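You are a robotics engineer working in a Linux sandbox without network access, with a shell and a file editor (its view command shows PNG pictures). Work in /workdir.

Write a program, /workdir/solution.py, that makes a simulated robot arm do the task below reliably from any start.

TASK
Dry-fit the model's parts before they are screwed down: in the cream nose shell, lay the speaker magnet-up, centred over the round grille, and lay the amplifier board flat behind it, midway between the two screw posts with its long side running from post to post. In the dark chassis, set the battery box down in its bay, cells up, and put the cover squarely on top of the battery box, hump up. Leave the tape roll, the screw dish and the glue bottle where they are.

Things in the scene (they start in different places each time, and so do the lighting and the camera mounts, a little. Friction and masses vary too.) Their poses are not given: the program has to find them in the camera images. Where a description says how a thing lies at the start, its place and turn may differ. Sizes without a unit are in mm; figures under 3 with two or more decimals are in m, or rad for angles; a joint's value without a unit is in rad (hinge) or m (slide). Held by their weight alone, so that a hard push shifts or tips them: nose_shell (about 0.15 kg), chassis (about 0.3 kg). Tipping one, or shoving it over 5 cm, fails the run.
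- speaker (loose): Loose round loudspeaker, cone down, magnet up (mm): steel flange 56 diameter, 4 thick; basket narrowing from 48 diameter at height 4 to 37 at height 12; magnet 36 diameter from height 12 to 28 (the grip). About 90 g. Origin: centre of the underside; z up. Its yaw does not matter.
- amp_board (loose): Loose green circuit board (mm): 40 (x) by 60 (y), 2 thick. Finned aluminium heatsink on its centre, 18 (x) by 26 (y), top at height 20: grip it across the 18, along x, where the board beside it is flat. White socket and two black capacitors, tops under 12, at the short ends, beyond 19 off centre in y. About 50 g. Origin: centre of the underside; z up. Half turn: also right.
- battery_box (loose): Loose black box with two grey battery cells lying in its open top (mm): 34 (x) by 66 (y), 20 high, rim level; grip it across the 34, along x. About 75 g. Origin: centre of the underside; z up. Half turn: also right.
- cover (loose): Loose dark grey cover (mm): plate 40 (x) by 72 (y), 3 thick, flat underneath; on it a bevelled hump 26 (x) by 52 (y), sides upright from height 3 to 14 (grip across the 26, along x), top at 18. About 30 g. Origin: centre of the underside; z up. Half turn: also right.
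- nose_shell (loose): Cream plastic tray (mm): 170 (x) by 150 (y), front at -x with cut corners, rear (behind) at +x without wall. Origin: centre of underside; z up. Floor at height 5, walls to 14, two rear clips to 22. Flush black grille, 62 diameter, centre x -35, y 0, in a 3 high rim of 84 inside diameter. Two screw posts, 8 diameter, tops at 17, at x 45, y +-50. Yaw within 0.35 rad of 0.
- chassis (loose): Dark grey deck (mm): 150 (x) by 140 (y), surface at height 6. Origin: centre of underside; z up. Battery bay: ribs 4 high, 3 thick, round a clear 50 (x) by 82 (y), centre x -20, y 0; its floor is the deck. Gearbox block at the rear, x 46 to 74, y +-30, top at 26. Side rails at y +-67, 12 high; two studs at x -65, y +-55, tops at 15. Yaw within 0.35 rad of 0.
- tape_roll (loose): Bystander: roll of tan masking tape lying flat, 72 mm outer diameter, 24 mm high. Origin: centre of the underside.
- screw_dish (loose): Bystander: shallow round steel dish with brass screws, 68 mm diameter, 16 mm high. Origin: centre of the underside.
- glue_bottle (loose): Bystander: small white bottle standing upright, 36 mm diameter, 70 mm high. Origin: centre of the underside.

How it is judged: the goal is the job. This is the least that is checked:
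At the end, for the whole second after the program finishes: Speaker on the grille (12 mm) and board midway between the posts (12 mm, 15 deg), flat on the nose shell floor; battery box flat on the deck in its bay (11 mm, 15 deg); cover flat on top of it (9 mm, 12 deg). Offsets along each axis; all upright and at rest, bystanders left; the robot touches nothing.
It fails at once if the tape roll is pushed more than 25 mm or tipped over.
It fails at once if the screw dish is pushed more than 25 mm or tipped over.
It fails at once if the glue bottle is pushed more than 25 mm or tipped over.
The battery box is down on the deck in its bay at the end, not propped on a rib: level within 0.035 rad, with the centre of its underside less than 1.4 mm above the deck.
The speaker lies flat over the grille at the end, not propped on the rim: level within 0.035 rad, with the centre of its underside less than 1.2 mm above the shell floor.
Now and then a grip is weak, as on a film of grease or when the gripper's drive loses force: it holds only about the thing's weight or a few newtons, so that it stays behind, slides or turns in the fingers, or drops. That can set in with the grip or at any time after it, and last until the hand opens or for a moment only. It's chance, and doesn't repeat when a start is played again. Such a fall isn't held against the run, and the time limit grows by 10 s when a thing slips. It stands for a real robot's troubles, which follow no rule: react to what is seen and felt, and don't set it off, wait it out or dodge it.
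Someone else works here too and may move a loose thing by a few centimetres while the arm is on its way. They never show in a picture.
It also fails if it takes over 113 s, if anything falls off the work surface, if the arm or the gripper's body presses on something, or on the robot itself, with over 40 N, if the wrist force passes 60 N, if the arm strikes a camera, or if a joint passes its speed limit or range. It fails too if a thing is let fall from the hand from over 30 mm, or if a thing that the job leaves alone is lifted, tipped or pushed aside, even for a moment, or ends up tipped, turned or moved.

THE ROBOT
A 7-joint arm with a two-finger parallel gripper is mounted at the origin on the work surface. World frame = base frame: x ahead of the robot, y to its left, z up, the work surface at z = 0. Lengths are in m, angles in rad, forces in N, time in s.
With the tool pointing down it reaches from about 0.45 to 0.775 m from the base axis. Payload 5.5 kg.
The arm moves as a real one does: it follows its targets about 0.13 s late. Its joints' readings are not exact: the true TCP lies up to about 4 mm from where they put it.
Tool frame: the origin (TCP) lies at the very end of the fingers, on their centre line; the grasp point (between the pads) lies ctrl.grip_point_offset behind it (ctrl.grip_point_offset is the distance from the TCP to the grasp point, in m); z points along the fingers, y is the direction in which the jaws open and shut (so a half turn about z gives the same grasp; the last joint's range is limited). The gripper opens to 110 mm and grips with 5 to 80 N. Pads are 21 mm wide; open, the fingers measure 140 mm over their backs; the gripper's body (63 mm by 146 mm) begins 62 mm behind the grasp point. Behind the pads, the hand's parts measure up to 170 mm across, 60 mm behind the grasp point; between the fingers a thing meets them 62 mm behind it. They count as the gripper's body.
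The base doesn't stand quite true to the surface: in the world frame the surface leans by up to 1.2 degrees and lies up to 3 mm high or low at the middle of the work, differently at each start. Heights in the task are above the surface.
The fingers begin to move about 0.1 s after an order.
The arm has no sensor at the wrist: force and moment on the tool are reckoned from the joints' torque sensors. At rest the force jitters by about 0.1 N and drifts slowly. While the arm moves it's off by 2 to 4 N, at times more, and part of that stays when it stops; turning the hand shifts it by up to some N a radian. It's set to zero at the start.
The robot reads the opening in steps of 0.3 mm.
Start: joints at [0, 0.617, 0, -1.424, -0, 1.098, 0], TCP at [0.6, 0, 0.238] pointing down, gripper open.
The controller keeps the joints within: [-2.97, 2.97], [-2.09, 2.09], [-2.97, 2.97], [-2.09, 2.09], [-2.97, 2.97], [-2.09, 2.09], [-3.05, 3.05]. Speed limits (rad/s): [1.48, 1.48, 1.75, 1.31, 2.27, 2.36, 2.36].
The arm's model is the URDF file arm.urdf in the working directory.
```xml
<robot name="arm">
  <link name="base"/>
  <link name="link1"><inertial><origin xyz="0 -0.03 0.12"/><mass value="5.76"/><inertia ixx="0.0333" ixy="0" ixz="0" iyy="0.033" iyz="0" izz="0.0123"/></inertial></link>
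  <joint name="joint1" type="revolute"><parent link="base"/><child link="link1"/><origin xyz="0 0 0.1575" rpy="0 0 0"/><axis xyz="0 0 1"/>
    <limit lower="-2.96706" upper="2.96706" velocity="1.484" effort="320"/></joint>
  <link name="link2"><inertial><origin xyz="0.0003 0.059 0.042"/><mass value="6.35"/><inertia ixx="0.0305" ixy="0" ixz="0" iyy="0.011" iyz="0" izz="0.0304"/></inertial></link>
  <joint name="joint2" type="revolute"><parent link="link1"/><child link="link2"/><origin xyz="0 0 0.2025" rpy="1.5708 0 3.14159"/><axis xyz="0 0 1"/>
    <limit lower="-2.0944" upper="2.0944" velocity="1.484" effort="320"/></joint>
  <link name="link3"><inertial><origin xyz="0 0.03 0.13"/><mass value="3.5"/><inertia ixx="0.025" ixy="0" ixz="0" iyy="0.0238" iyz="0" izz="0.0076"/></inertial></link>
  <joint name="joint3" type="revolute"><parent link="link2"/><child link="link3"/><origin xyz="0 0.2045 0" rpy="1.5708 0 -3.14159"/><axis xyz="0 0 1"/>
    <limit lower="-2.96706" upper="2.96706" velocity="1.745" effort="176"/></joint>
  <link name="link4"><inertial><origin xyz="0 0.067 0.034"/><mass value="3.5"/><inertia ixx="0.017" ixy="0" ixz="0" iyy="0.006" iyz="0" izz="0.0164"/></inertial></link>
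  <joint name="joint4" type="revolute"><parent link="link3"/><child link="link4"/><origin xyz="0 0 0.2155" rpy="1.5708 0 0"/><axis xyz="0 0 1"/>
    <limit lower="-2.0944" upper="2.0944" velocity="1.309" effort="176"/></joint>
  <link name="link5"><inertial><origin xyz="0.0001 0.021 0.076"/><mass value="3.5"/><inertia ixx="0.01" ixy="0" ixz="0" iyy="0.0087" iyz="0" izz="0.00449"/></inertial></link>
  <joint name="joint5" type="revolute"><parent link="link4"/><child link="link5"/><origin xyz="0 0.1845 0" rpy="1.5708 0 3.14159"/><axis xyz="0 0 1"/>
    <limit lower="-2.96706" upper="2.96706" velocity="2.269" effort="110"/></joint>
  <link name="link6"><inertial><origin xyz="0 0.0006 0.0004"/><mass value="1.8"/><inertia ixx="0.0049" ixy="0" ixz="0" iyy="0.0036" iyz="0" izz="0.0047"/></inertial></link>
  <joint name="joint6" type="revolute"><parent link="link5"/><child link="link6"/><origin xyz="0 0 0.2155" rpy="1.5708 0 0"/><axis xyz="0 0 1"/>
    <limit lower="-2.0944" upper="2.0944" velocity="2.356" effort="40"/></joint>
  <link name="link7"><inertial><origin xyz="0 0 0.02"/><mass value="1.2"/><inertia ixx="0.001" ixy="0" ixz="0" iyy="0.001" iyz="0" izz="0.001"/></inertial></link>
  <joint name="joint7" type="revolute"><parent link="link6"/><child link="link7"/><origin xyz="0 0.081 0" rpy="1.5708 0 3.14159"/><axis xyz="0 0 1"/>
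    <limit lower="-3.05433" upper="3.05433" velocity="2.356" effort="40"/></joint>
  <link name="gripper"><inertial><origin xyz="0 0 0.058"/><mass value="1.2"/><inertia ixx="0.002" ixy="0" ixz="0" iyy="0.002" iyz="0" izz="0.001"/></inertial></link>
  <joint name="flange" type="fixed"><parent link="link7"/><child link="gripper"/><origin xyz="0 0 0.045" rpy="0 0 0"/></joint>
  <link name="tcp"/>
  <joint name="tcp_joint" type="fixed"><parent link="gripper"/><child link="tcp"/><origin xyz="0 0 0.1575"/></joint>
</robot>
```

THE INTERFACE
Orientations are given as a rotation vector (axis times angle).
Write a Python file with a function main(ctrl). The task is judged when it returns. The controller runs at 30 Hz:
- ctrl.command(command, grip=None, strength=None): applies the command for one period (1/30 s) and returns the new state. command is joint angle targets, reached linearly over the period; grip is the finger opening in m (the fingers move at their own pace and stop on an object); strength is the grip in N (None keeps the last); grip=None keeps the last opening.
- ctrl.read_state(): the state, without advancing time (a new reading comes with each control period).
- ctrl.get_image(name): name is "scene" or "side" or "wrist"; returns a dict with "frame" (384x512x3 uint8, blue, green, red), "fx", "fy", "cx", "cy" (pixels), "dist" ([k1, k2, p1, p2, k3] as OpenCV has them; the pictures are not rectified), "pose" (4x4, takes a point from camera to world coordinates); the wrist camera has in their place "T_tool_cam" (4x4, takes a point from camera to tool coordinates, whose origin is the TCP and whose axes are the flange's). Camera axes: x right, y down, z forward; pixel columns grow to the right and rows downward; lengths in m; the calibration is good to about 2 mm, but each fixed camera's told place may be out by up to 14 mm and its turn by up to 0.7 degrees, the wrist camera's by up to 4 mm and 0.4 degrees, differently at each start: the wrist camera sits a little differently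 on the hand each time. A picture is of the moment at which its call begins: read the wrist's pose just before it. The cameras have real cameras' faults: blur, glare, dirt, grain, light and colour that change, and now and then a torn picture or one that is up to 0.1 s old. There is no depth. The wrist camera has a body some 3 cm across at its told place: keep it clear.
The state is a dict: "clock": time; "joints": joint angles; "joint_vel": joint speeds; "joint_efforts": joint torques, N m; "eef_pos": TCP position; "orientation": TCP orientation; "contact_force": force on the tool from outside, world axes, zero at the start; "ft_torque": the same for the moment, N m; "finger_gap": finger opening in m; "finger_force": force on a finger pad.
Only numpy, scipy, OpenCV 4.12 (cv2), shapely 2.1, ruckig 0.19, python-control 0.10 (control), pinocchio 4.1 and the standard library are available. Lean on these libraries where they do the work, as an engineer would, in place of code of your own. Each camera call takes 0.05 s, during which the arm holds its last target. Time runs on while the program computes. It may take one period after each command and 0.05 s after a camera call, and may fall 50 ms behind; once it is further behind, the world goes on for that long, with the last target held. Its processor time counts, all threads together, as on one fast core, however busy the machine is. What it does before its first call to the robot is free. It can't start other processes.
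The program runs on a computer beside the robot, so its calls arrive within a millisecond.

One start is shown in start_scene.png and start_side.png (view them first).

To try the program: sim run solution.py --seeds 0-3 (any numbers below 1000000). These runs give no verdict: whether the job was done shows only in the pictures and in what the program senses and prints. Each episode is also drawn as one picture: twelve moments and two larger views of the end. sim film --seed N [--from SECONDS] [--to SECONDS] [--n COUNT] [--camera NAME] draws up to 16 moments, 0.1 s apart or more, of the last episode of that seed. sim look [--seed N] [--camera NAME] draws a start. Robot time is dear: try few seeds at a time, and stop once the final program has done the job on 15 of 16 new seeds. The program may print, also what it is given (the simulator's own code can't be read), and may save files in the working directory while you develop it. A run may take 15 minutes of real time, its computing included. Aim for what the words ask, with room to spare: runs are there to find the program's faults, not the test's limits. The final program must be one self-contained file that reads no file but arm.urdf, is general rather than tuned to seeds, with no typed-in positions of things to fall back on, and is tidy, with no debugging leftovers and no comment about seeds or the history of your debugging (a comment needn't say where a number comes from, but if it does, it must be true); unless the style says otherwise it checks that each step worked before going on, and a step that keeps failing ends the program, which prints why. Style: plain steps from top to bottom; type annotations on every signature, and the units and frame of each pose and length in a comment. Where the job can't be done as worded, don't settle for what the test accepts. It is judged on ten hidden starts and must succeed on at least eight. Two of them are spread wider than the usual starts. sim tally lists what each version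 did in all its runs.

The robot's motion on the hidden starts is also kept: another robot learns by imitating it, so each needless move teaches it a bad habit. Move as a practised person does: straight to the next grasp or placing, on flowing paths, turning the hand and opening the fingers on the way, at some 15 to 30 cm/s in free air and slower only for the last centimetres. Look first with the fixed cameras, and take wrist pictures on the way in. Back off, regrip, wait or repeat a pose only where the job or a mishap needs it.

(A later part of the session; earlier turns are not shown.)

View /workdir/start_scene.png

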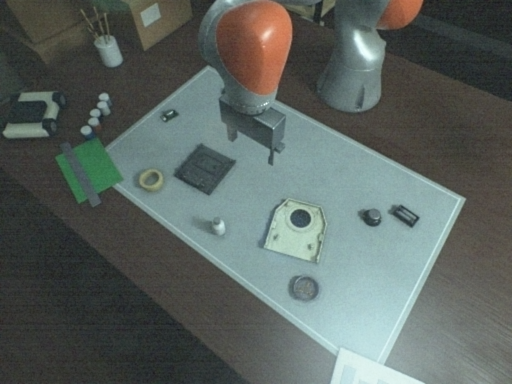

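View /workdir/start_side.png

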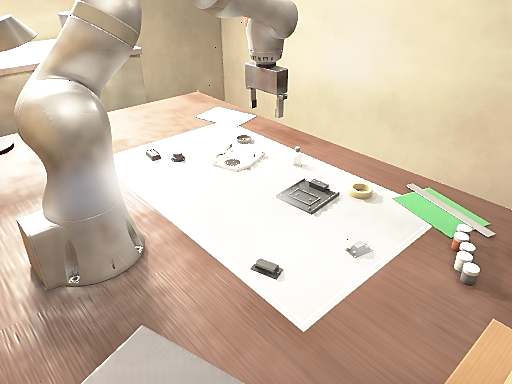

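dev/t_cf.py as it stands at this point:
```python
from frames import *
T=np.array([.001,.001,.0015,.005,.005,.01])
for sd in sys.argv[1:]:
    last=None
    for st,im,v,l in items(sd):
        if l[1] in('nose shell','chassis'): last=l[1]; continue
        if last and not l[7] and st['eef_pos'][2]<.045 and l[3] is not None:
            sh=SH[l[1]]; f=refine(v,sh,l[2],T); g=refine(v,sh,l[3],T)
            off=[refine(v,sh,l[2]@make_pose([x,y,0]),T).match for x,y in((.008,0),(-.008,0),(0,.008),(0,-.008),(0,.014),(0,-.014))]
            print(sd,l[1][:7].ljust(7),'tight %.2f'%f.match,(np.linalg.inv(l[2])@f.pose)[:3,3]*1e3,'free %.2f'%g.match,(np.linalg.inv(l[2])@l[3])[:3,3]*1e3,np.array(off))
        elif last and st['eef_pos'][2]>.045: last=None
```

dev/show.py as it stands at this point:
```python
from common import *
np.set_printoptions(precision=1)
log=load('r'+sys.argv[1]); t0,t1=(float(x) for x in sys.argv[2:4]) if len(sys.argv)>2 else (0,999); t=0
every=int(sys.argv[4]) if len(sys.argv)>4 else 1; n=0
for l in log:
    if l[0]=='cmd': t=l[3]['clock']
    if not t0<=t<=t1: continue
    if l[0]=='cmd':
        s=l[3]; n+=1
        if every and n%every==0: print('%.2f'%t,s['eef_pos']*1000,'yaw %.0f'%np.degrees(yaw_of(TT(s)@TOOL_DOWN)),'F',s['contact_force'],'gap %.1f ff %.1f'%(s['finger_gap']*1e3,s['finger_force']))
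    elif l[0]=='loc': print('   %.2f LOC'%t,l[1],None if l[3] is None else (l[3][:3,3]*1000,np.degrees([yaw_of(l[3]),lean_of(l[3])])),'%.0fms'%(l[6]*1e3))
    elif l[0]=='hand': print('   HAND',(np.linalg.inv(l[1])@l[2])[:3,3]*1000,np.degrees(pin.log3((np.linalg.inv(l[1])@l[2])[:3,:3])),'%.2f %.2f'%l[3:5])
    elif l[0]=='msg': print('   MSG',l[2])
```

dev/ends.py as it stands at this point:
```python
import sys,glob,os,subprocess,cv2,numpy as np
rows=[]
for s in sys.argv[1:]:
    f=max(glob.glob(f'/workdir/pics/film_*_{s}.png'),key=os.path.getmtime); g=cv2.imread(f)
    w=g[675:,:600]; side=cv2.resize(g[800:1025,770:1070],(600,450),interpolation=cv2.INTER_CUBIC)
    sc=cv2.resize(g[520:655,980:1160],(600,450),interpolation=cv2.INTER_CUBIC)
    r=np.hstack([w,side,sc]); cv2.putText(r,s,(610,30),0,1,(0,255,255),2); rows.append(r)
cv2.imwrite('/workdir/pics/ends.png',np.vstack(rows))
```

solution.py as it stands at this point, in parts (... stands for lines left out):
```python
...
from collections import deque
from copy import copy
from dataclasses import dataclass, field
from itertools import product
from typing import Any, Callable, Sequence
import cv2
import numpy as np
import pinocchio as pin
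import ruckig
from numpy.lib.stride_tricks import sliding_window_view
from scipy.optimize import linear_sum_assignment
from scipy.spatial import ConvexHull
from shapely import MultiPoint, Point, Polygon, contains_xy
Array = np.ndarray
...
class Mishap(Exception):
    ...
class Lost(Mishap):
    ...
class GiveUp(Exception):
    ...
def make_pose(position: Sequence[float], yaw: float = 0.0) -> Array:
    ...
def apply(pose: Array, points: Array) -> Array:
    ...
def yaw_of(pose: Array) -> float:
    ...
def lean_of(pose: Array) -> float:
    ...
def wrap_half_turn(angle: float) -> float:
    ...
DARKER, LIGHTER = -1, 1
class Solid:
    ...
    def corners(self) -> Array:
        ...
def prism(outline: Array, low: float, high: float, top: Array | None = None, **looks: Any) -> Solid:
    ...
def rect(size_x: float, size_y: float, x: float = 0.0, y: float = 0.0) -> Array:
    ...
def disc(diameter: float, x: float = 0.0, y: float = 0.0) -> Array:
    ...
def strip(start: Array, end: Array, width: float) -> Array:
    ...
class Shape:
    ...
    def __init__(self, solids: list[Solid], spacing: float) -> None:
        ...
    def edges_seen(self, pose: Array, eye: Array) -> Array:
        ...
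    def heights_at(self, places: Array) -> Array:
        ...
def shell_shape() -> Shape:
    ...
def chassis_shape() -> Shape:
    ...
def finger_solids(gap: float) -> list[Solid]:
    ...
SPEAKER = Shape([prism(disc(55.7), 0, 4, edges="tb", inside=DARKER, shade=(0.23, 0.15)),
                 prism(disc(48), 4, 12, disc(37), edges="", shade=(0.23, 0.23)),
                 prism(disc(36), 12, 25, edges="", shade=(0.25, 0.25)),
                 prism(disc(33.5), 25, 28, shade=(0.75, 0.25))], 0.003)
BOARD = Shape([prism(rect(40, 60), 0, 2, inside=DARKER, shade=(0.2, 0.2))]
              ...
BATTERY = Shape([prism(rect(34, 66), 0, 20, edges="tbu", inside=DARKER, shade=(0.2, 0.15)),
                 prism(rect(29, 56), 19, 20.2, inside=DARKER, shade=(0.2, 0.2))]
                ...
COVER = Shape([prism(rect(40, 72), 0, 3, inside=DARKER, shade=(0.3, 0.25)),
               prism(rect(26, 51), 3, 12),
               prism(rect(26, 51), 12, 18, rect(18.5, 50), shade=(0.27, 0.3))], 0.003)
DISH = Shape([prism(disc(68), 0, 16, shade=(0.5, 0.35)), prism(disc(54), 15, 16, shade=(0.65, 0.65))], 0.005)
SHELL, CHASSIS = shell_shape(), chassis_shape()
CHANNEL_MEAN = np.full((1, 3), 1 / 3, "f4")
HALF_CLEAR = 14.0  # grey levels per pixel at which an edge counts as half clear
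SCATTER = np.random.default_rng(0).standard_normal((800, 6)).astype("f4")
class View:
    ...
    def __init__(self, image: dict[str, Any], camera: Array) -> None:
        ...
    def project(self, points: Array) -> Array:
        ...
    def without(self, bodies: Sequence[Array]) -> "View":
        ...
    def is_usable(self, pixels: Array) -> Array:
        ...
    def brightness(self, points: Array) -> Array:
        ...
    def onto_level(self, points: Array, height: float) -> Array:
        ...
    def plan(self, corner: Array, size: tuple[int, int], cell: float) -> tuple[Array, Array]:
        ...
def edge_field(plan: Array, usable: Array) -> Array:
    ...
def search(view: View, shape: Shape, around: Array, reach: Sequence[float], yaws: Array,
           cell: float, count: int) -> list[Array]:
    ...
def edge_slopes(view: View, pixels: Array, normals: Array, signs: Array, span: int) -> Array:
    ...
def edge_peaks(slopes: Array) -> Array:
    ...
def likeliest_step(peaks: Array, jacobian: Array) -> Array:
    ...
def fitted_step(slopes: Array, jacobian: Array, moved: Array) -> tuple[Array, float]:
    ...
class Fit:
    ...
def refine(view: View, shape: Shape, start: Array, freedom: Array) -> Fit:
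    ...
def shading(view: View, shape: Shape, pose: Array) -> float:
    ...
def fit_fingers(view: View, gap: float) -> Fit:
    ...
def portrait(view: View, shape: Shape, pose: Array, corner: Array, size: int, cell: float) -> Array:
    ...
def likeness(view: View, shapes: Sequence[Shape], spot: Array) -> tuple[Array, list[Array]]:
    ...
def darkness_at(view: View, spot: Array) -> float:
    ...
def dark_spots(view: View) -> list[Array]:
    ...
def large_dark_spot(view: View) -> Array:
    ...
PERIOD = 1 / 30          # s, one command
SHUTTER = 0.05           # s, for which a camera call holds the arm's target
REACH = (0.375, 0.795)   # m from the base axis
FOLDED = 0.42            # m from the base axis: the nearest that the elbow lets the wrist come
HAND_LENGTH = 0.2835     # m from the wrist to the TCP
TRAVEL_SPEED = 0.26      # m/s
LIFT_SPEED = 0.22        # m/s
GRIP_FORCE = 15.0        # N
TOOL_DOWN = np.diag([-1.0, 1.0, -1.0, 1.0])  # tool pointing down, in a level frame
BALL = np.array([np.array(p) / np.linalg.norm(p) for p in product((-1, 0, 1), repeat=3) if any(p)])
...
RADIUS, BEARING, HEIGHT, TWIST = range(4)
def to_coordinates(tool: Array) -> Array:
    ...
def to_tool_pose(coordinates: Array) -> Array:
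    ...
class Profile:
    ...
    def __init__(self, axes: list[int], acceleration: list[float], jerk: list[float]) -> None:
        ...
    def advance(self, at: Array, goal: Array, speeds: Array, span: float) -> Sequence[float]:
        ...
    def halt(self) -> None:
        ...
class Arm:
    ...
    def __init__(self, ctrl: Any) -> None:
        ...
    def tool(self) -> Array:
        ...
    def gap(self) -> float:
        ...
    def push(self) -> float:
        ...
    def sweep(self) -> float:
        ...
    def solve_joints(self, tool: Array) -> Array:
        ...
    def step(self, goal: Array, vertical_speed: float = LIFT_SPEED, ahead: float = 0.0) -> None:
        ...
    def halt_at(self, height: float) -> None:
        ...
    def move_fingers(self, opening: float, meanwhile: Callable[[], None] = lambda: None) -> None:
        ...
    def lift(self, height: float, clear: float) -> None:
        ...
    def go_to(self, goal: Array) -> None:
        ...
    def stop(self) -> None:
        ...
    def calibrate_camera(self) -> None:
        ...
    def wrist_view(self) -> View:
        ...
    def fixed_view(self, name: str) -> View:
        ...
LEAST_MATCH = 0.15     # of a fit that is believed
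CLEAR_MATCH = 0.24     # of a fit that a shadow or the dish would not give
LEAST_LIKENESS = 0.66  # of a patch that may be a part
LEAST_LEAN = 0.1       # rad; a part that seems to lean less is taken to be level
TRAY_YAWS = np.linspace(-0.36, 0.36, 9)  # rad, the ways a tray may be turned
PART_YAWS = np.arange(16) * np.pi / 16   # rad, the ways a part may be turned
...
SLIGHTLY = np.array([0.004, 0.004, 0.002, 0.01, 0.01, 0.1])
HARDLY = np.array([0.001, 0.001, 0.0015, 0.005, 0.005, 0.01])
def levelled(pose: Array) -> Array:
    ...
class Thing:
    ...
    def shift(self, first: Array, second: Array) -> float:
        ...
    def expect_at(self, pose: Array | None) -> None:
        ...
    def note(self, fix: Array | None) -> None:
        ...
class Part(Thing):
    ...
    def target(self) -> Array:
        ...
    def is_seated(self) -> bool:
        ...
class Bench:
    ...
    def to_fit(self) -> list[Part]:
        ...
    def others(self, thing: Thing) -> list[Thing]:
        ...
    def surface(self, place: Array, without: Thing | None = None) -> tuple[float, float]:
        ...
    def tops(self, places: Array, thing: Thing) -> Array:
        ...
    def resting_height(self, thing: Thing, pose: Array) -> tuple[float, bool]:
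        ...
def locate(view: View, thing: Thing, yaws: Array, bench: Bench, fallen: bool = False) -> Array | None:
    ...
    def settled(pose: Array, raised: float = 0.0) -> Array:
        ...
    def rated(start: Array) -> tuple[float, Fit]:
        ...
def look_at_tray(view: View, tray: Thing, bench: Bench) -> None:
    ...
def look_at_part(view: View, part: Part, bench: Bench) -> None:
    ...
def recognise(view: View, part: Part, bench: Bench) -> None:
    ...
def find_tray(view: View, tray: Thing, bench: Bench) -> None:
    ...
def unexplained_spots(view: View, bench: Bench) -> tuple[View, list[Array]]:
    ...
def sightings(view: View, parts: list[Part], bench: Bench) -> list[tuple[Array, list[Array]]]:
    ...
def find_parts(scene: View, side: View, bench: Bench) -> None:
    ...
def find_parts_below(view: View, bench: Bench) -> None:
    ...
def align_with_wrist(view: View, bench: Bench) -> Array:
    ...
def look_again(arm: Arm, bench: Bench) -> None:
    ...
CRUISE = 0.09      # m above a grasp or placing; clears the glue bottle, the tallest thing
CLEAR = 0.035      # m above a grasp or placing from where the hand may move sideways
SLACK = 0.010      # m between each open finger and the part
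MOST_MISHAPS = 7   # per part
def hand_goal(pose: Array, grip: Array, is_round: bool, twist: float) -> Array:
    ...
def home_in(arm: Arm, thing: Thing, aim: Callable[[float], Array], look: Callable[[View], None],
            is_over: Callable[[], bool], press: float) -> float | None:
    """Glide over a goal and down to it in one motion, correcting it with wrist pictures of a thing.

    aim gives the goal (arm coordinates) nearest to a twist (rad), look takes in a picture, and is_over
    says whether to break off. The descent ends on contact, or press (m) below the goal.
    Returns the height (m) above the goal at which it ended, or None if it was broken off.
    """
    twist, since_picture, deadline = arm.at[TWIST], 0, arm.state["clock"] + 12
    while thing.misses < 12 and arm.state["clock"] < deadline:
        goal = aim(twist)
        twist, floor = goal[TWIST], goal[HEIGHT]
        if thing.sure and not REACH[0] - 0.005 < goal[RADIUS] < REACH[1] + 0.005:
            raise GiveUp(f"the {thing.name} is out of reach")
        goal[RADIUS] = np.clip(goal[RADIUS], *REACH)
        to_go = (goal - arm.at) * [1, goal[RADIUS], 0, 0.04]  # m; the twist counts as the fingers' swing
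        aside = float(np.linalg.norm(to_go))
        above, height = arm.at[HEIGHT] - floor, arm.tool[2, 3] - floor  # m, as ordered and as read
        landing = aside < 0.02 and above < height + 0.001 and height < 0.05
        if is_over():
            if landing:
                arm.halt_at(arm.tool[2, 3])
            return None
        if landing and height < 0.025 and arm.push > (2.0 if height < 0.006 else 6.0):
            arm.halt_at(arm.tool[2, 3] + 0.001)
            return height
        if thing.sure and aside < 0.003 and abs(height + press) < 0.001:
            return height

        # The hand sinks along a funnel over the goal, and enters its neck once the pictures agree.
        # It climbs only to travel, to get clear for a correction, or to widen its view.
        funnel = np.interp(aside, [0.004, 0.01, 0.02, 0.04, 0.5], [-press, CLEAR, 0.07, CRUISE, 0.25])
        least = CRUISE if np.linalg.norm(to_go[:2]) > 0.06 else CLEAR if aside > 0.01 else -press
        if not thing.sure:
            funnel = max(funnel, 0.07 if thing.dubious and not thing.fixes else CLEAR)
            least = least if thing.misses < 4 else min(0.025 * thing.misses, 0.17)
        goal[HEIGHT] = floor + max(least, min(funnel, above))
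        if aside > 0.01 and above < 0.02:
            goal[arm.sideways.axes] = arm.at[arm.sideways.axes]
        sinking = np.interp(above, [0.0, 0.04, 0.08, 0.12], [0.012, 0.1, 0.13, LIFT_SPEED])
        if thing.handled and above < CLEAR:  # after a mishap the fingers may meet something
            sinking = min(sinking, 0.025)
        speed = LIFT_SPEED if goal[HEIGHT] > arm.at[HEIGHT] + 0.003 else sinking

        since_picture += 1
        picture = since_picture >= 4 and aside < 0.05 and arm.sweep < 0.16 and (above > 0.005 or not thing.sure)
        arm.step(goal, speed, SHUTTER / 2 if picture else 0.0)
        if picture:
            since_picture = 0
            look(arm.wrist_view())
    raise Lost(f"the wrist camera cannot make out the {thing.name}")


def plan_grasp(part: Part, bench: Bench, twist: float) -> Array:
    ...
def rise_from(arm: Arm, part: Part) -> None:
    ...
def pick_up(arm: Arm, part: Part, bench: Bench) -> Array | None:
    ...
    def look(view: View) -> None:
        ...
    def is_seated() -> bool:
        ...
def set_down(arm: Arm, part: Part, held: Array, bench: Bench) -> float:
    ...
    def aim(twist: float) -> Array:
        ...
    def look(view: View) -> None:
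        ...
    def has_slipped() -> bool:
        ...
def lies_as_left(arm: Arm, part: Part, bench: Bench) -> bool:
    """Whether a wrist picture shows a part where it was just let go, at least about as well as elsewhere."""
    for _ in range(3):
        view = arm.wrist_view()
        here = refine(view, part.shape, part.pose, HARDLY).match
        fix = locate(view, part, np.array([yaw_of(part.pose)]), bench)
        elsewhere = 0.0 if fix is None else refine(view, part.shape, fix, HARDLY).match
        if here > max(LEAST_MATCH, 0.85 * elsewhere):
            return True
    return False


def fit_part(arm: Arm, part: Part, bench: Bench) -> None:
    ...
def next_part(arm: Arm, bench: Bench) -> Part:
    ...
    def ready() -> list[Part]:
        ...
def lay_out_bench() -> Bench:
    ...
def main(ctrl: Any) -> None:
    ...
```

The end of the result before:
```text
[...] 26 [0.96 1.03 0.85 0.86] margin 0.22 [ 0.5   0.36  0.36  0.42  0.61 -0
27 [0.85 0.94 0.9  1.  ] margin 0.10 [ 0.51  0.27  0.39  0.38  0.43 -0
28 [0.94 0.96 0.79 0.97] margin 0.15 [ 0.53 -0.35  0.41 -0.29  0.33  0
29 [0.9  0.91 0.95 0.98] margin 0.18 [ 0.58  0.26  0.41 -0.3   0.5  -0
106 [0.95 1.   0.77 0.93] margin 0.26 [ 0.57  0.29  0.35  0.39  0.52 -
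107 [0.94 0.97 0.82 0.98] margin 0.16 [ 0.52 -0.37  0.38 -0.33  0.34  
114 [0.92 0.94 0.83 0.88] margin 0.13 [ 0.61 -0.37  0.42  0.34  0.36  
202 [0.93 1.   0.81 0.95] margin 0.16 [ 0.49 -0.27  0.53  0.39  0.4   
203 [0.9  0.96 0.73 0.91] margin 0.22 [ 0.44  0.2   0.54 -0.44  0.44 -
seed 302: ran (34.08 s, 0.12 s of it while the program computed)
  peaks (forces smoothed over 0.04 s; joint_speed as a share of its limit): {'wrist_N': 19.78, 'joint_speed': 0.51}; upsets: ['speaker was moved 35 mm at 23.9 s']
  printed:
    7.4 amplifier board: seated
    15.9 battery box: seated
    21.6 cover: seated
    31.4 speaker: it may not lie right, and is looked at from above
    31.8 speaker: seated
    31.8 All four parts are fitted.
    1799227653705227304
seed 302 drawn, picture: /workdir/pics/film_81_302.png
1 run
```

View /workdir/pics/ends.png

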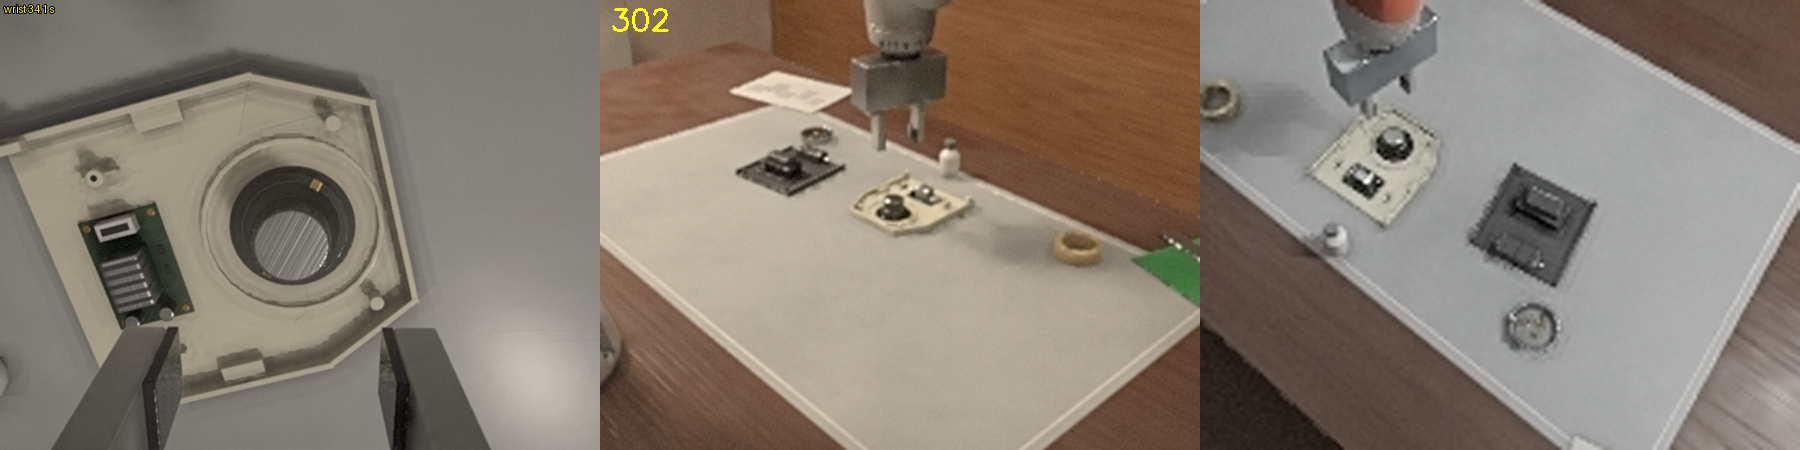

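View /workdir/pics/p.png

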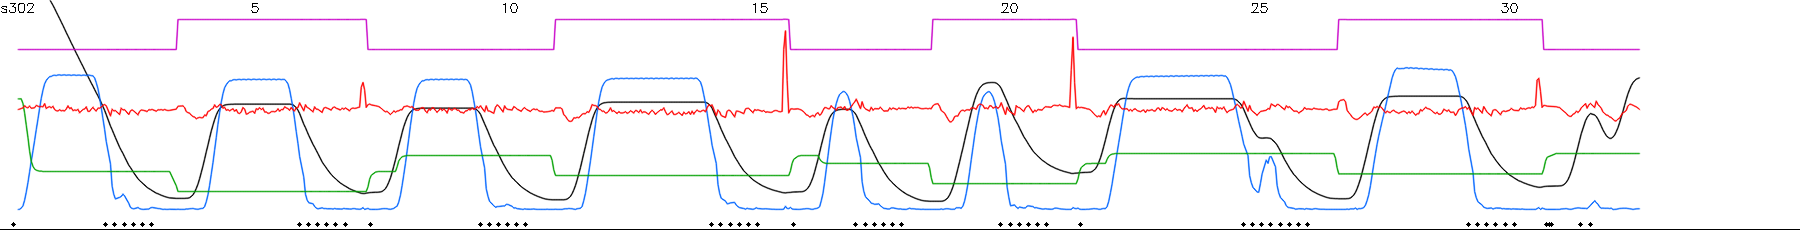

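```bash
cd /workdir && export OMP_NUM_THREADS=1 OPENBLAS_NUM_THREADS=1; python3 - <<'E'
exec(open('dev/ed.py').read())
rep("0.07 if thing.dubious and not thing.fixes else CLEAR","0.07 if thing.handled or (thing.dubious and not thing.fixes) else CLEAR")
save()
E
python3 dev/t_cf.py 302 202 203 11 106 107 114 27 28 29 | cut -c1-110; python3 dev/show.py 302 25.5 33 0
```

```text
302 amplifi tight 0.47 [-0.03  0.35  0.6 ] free 0.46 [-0.19 -0.07 -1.15] [0.27 0.25 0.32 0.46 0.34 0.43]
302 battery tight 0.43 [-0.06  0.53  1.21] free 0.42 [-0.21  0.51  2.1 ] [0.22 0.18 0.37 0.37 0.31 0.4 ]
302 cover   tight 0.30 [-0.33 -1.87  2.02] free 0.30 [-0.47 -2.55  1.41] [0.24 0.18 0.28 0.28 0.24 0.25]
302 speaker tight 0.24 [-0.69  0.18  0.61] free 0.28 [-1.44  4.38  1.13] [0.15 0.22 0.24 0.22 0.16 0.1 ]
302 speaker tight 0.23 [-0.99  0.3   0.64] free 0.30 [-1.99  3.41  2.12] [0.16 0.22 0.24 0.2  0.16 0.12]
302 speaker tight 0.23 [-0.37 -0.48 -0.95] free 0.30 [-1.99  3.27  2.56] [0.15 0.21 0.23 0.2  0.16 0.13]
202 battery tight 0.29 [-0.02 -0.8   2.39] free 0.29 [0.02 0.84 3.04] [0.08 0.09 0.27 0.26 0.21 0.23]
202 speaker tight 0.23 [-0.23  0.11  2.17] free 0.26 [-2.12  3.31  2.38] [0.12 0.21 0.24 0.14 0.14 0.1 ]
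202 amplifi tight 0.56 [0.12 0.3  0.2 ] free 0.56 [0.13 0.42 0.6 ] [0.23 0.25 0.34 0.37 0.32 0.36]
202 cover   tight 0.21 [-0.15 -0.66  0.53] free 0.21 [-0.14 -0.99 -0.1 ] [0.14 0.13 0.18 0.18 0.18 0.18]
203 speaker tight 0.26 [ 0.03 -0.64  0.71] free 0.25 [0.76 0.18 1.9 ] [0.14 0.15 0.23 0.16 0.13 0.09]
203 battery tight 0.40 [0.14 1.04 2.95] free 0.40 [0.05 0.79 3.34] [0.14 0.12 0.35 0.33 0.29 0.35]
203 cover   tight 0.26 [ 0.01 -1.26  0.3 ] free 0.25 [-0.06 -1.43 -0.45] [0.18 0.19 0.21 0.23 0.19 0.24]
203 amplifi tight 0.51 [-0.02  0.01  0.4 ] free 0.51 [ 0.01 -0.16 -0.13] [0.33 0.25 0.32 0.38 0.34 0.35]
11 speaker tight 0.26 [-0.3  -0.07  0.88] free 0.27 [0.68 0.43 1.93] [0.14 0.14 0.23 0.13 0.14 0.1 ]
11 battery tight 0.41 [0.08 0.66 2.14] free 0.41 [0.01 0.66 2.29] [0.15 0.15 0.35 0.32 0.28 0.35]
11 amplifi tight 0.56 [-0.31  0.03  2.24] free 0.57 [-0.26  0.28  3.26] [0.25 0.27 0.34 0.41 0.32 0.37]
11 cover   tight 0.24 [-0.36 -0.67  0.38] free 0.23 [-0.4  -1.16 -0.67] [0.2  0.18 0.17 0.13 0.15 0.16]
106 speaker tight 0.28 [ 0.23 -0.08  1.71] free 0.30 [0.35 0.73 2.76] [0.15 0.16 0.22 0.18 0.14 0.09]
106 battery tight 0.29 [ 0.08 -0.55  0.31] free 0.30 [ 0.08 -0.27  0.62] [0.1  0.09 0.25 0.25 0.2  0.23]
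106 amplifi tight 0.58 [0.18 0.18 0.35] free 0.59 [0.21 0.2  0.27] [0.27 0.26 0.34 0.42 0.37 0.36]
106 cover   tight 0.23 [-0.35 -0.64  0.57] free 0.24 [-0.42 -0.8   0.47] [0.13 0.14 0.2  0.19 0.18 0.19]
107 speaker tight 0.25 [ 0.27 -0.1   1.4 ] free 0.24 [0.59 0.39 2.64] [0.12 0.15 0.22 0.15 0.11 0.08]
107 battery tight 0.28 [0.06 0.39 1.83] free 0.26 [0.12 0.76 2.92] [0.1  0.11 0.25 0.23 0.22 0.21]
107 amplifi tight 0.55 [0.07 0.64 1.07] free 0.55 [0.18 0.61 1.06] [0.22 0.25 0.3  0.36 0.33 0.31]
107 cover   tight 0.23 [-0.01 -0.78  0.98] free 0.22 [-0.03 -1.11 -0.05] [0.22 0.15 0.18 0.15 0.18 0.17]
114 amplifi tight 0.42 [-0.11 -0.29 -1.03] free 0.42 [-0.1  -0.25 -0.75] [0.25 0.21 0.28 0.37 0.31 0.35]
114 speaker tight 0.23 [ 0.28 -0.87  0.63] free 0.24 [ 0.49 -1.    0.4 ] [0.13 0.15 0.21 0.18 0.13 0.1 ]
114 battery tight 0.26 [ 0.1  -0.92 -2.68] free 0.23 [0.12 0.95 2.74] [0.13 0.11 0.22 0.26 0.19 0.23]
114 cover   tight 0.22 [0.57 0.45 3.2 ] free 0.21 [-0.02 -2.29 -2.95] [0.19 0.13 0.18 0.2  0.17 0.19]
27 battery tight 0.30 [0.1  0.04 0.23] free 0.30 [ 0.07 -0.1   0.23] [0.14 0.13 0.27 0.3  0.21 0.29]
27 speaker tight 0.21 [-0.13 -0.1  -0.16] free 0.20 [-0.74 -1.15 -1.25] [0.12 0.14 0.24 0.16 0.11 0.09]
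27 cover   tight 0.20 [-0.19 -0.57  1.5 ] free 0.21 [ 0.06 -0.18  2.6 ] [0.18 0.17 0.17 0.15 0.16 0.15]
27 amplifi tight 0.55 [-0.12  0.21  0.14] free 0.55 [-0.03  0.16 -0.09] [0.24 0.24 0.31 0.28 0.3  0.28]
28 amplifi tight 0.46 [-0.01  0.17 -0.11] free 0.47 [-0.01  0.22 -0.02] [0.19 0.22 0.29 0.26 0.26 0.27]
28 battery tight 0.27 [0.21 0.65 2.16] free 0.27 [0.19 0.36 2.41] [0.12 0.11 0.23 0.21 0.2  0.24]
28 speaker tight 0.21 [ 0.27 -1.02  0.52] free 0.22 [ 0.18 -1.31  0.49] [0.14 0.13 0.17 0.16 0.14 0.08]
28 cover   tight 0.18 [-0.12 -0.46 -0.47] free 0.18 [-0.11 -0.51 -0.29] [0.15 0.14 0.16 0.16 0.12 0.17]
29 speaker tight 0.29 [ 0.02 -0.75  0.43] free 0.27 [-0.33 -0.17  1.22] [0.16 0.16 0.26 0.17 0.15 0.13]
29 amplifi tight 0.43 [-0.24 -0.54  2.65] free 0.44 [-0.16 -0.11  3.6 ] [0.23 0.25 0.33 0.41 0.28 0.42]
29 battery tight 0.41 [0.21 0.37 1.89] free 0.41 [0.18 0.59 2.46] [0.2  0.19 0.35 0.35 0.32 0.37]
29 cover   tight 0.28 [-0.07  1.5  -0.86] free 0.29 [-0.12 -4.9  -0.3 ] [0.22 0.25 0.27 0.27 0.25 0.27]
   25.60 LOC speaker (array([ 252.4, -320.9,   -4.7]), array([4.5, 0. ])) 24ms
   25.78 LOC speaker (array([ 252.3, -321.1,   -4.3]), array([-3.8,  0. ])) 24ms
   25.97 LOC speaker (array([ 252.6, -321. ,   -4.3]), array([-5.,  0.])) 28ms
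   26.15 LOC speaker (array([ 252.6, -321. ,   -4.3]), array([-2.9,  0. ])) 23ms
   29.37 LOC nose shell (array([656. , -29.3,   3. ]), array([2.2, 0. ])) 55ms
   29.55 LOC nose shell (array([655.7, -30.1,   3.7]), array([2.4, 0. ])) 52ms
   29.73 LOC nose shell (array([655.6, -30.2,   3.1]), array([2.4, 0. ])) 48ms
   29.92 LOC nose shell (array([655.6, -30.3,   3.1]), array([2.5, 0. ])) 44ms
   30.10 LOC nose shell (array([655.6, -30.4,   3.3]), array([2.4, 0. ])) 44ms
   30.28 LOC nose shell (array([655.6, -30.2,   3.1]), array([2.4, 0. ])) 53ms
   30.93 LOC speaker (array([621.1, -36.4,   8.6]), array([165.2,   0. ])) 34ms
   30.93 LOC speaker (array([621.9, -35.5,   9.5]), array([167.6,   0. ])) 36ms
   30.93 LOC speaker (array([621.9, -35.4,  10. ]), array([163.4,   0. ])) 29ms
   MSG speaker: it may not lie right, and is looked at from above
   31.62 LOC speaker (array([621.8, -35. ,   9.1]), array([3.5, 0. ])) 63ms
   31.80 LOC speaker (array([621.7, -35.3,   9.7]), array([-4.4,  0. ])) 78ms
   MSG speaker: seated
   MSG All four parts are fitted.
```

```bash
cd /workdir && python3 - <<'E'
exec(open('dev/ed.py').read())
rep('''        elsewhere = 0.0 if fix is None else refine(view, part.shape, fix, HARDLY).match
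''','''        is_elsewhere = fix is not None and part.shift(fix, part.pose) > part.tolerance
        elsewhere = refine(view, part.shape, fix, HARDLY).match if is_elsewhere else 0.0
''')
save()
E
awk 'length>120{print FILENAME": "FNR": "length}' solution.py; sim run solution.py --seeds 400-403 | grep -v drawn; python3 dev/ends.py 400 401 402 403; sim tally | tail -1
```

View /workdir/pics/ends.png

```text
seed 400: ran (34.26 s, 0.12 s of it while the program computed)
  peaks (forces smoothed over 0.04 s; joint_speed as a share of its limit): {'wrist_N': 24.2, 'joint_speed': 0.67}
  printed:
    amplifier board: seated
    battery box: seated
    cover: seated
    speaker: seated
    All four parts are fitted.
seed 401: ran (33.86 s, 0.16 s of it while the program computed)
  peaks (forces smoothed over 0.04 s; joint_speed as a share of its limit): {'wrist_N': 14.57, 'joint_speed': 0.38}; upsets: ['speaker was moved 19 mm at 25.2 s']
  printed:
    battery box: seated
    cover: seated
    amplifier board: seated
    speaker: seated
    All four parts are fitted.
seed 402: ran (34.18 s, 0.25 s of it while the program computed)
  peaks (forces smoothed over 0.04 s; joint_speed as a share of its limit): {'wrist_N': 25.34, 'joint_speed': 0.46}; upsets: ['speaker was moved 20 mm at 1.0 s']
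  printed:
    speaker: seated
    battery box: seated
    amplifier board: seated
    cover: seated
    All four parts are fitted.
seed 403: ran (32.81 s, 0.14 s of it while the program computed)
  peaks (forces smoothed over 0.04 s; joint_speed as a share of its limit): {'wrist_N': 24.31, 'joint_speed': 0.54}; upsets: ['speaker was moved 28 mm at 24.8 s']
  printed:
    battery box: seated
    cover: seated
    amplifier board: seated
    speaker: seated
    All four parts are fitted.
4 run
version 14, solution.py as it stands: 4 runs, on seeds 400-403; peak wrist force 25 N, highest fall 0 mm, largest shift of a thing to be left alone 0 mm
```

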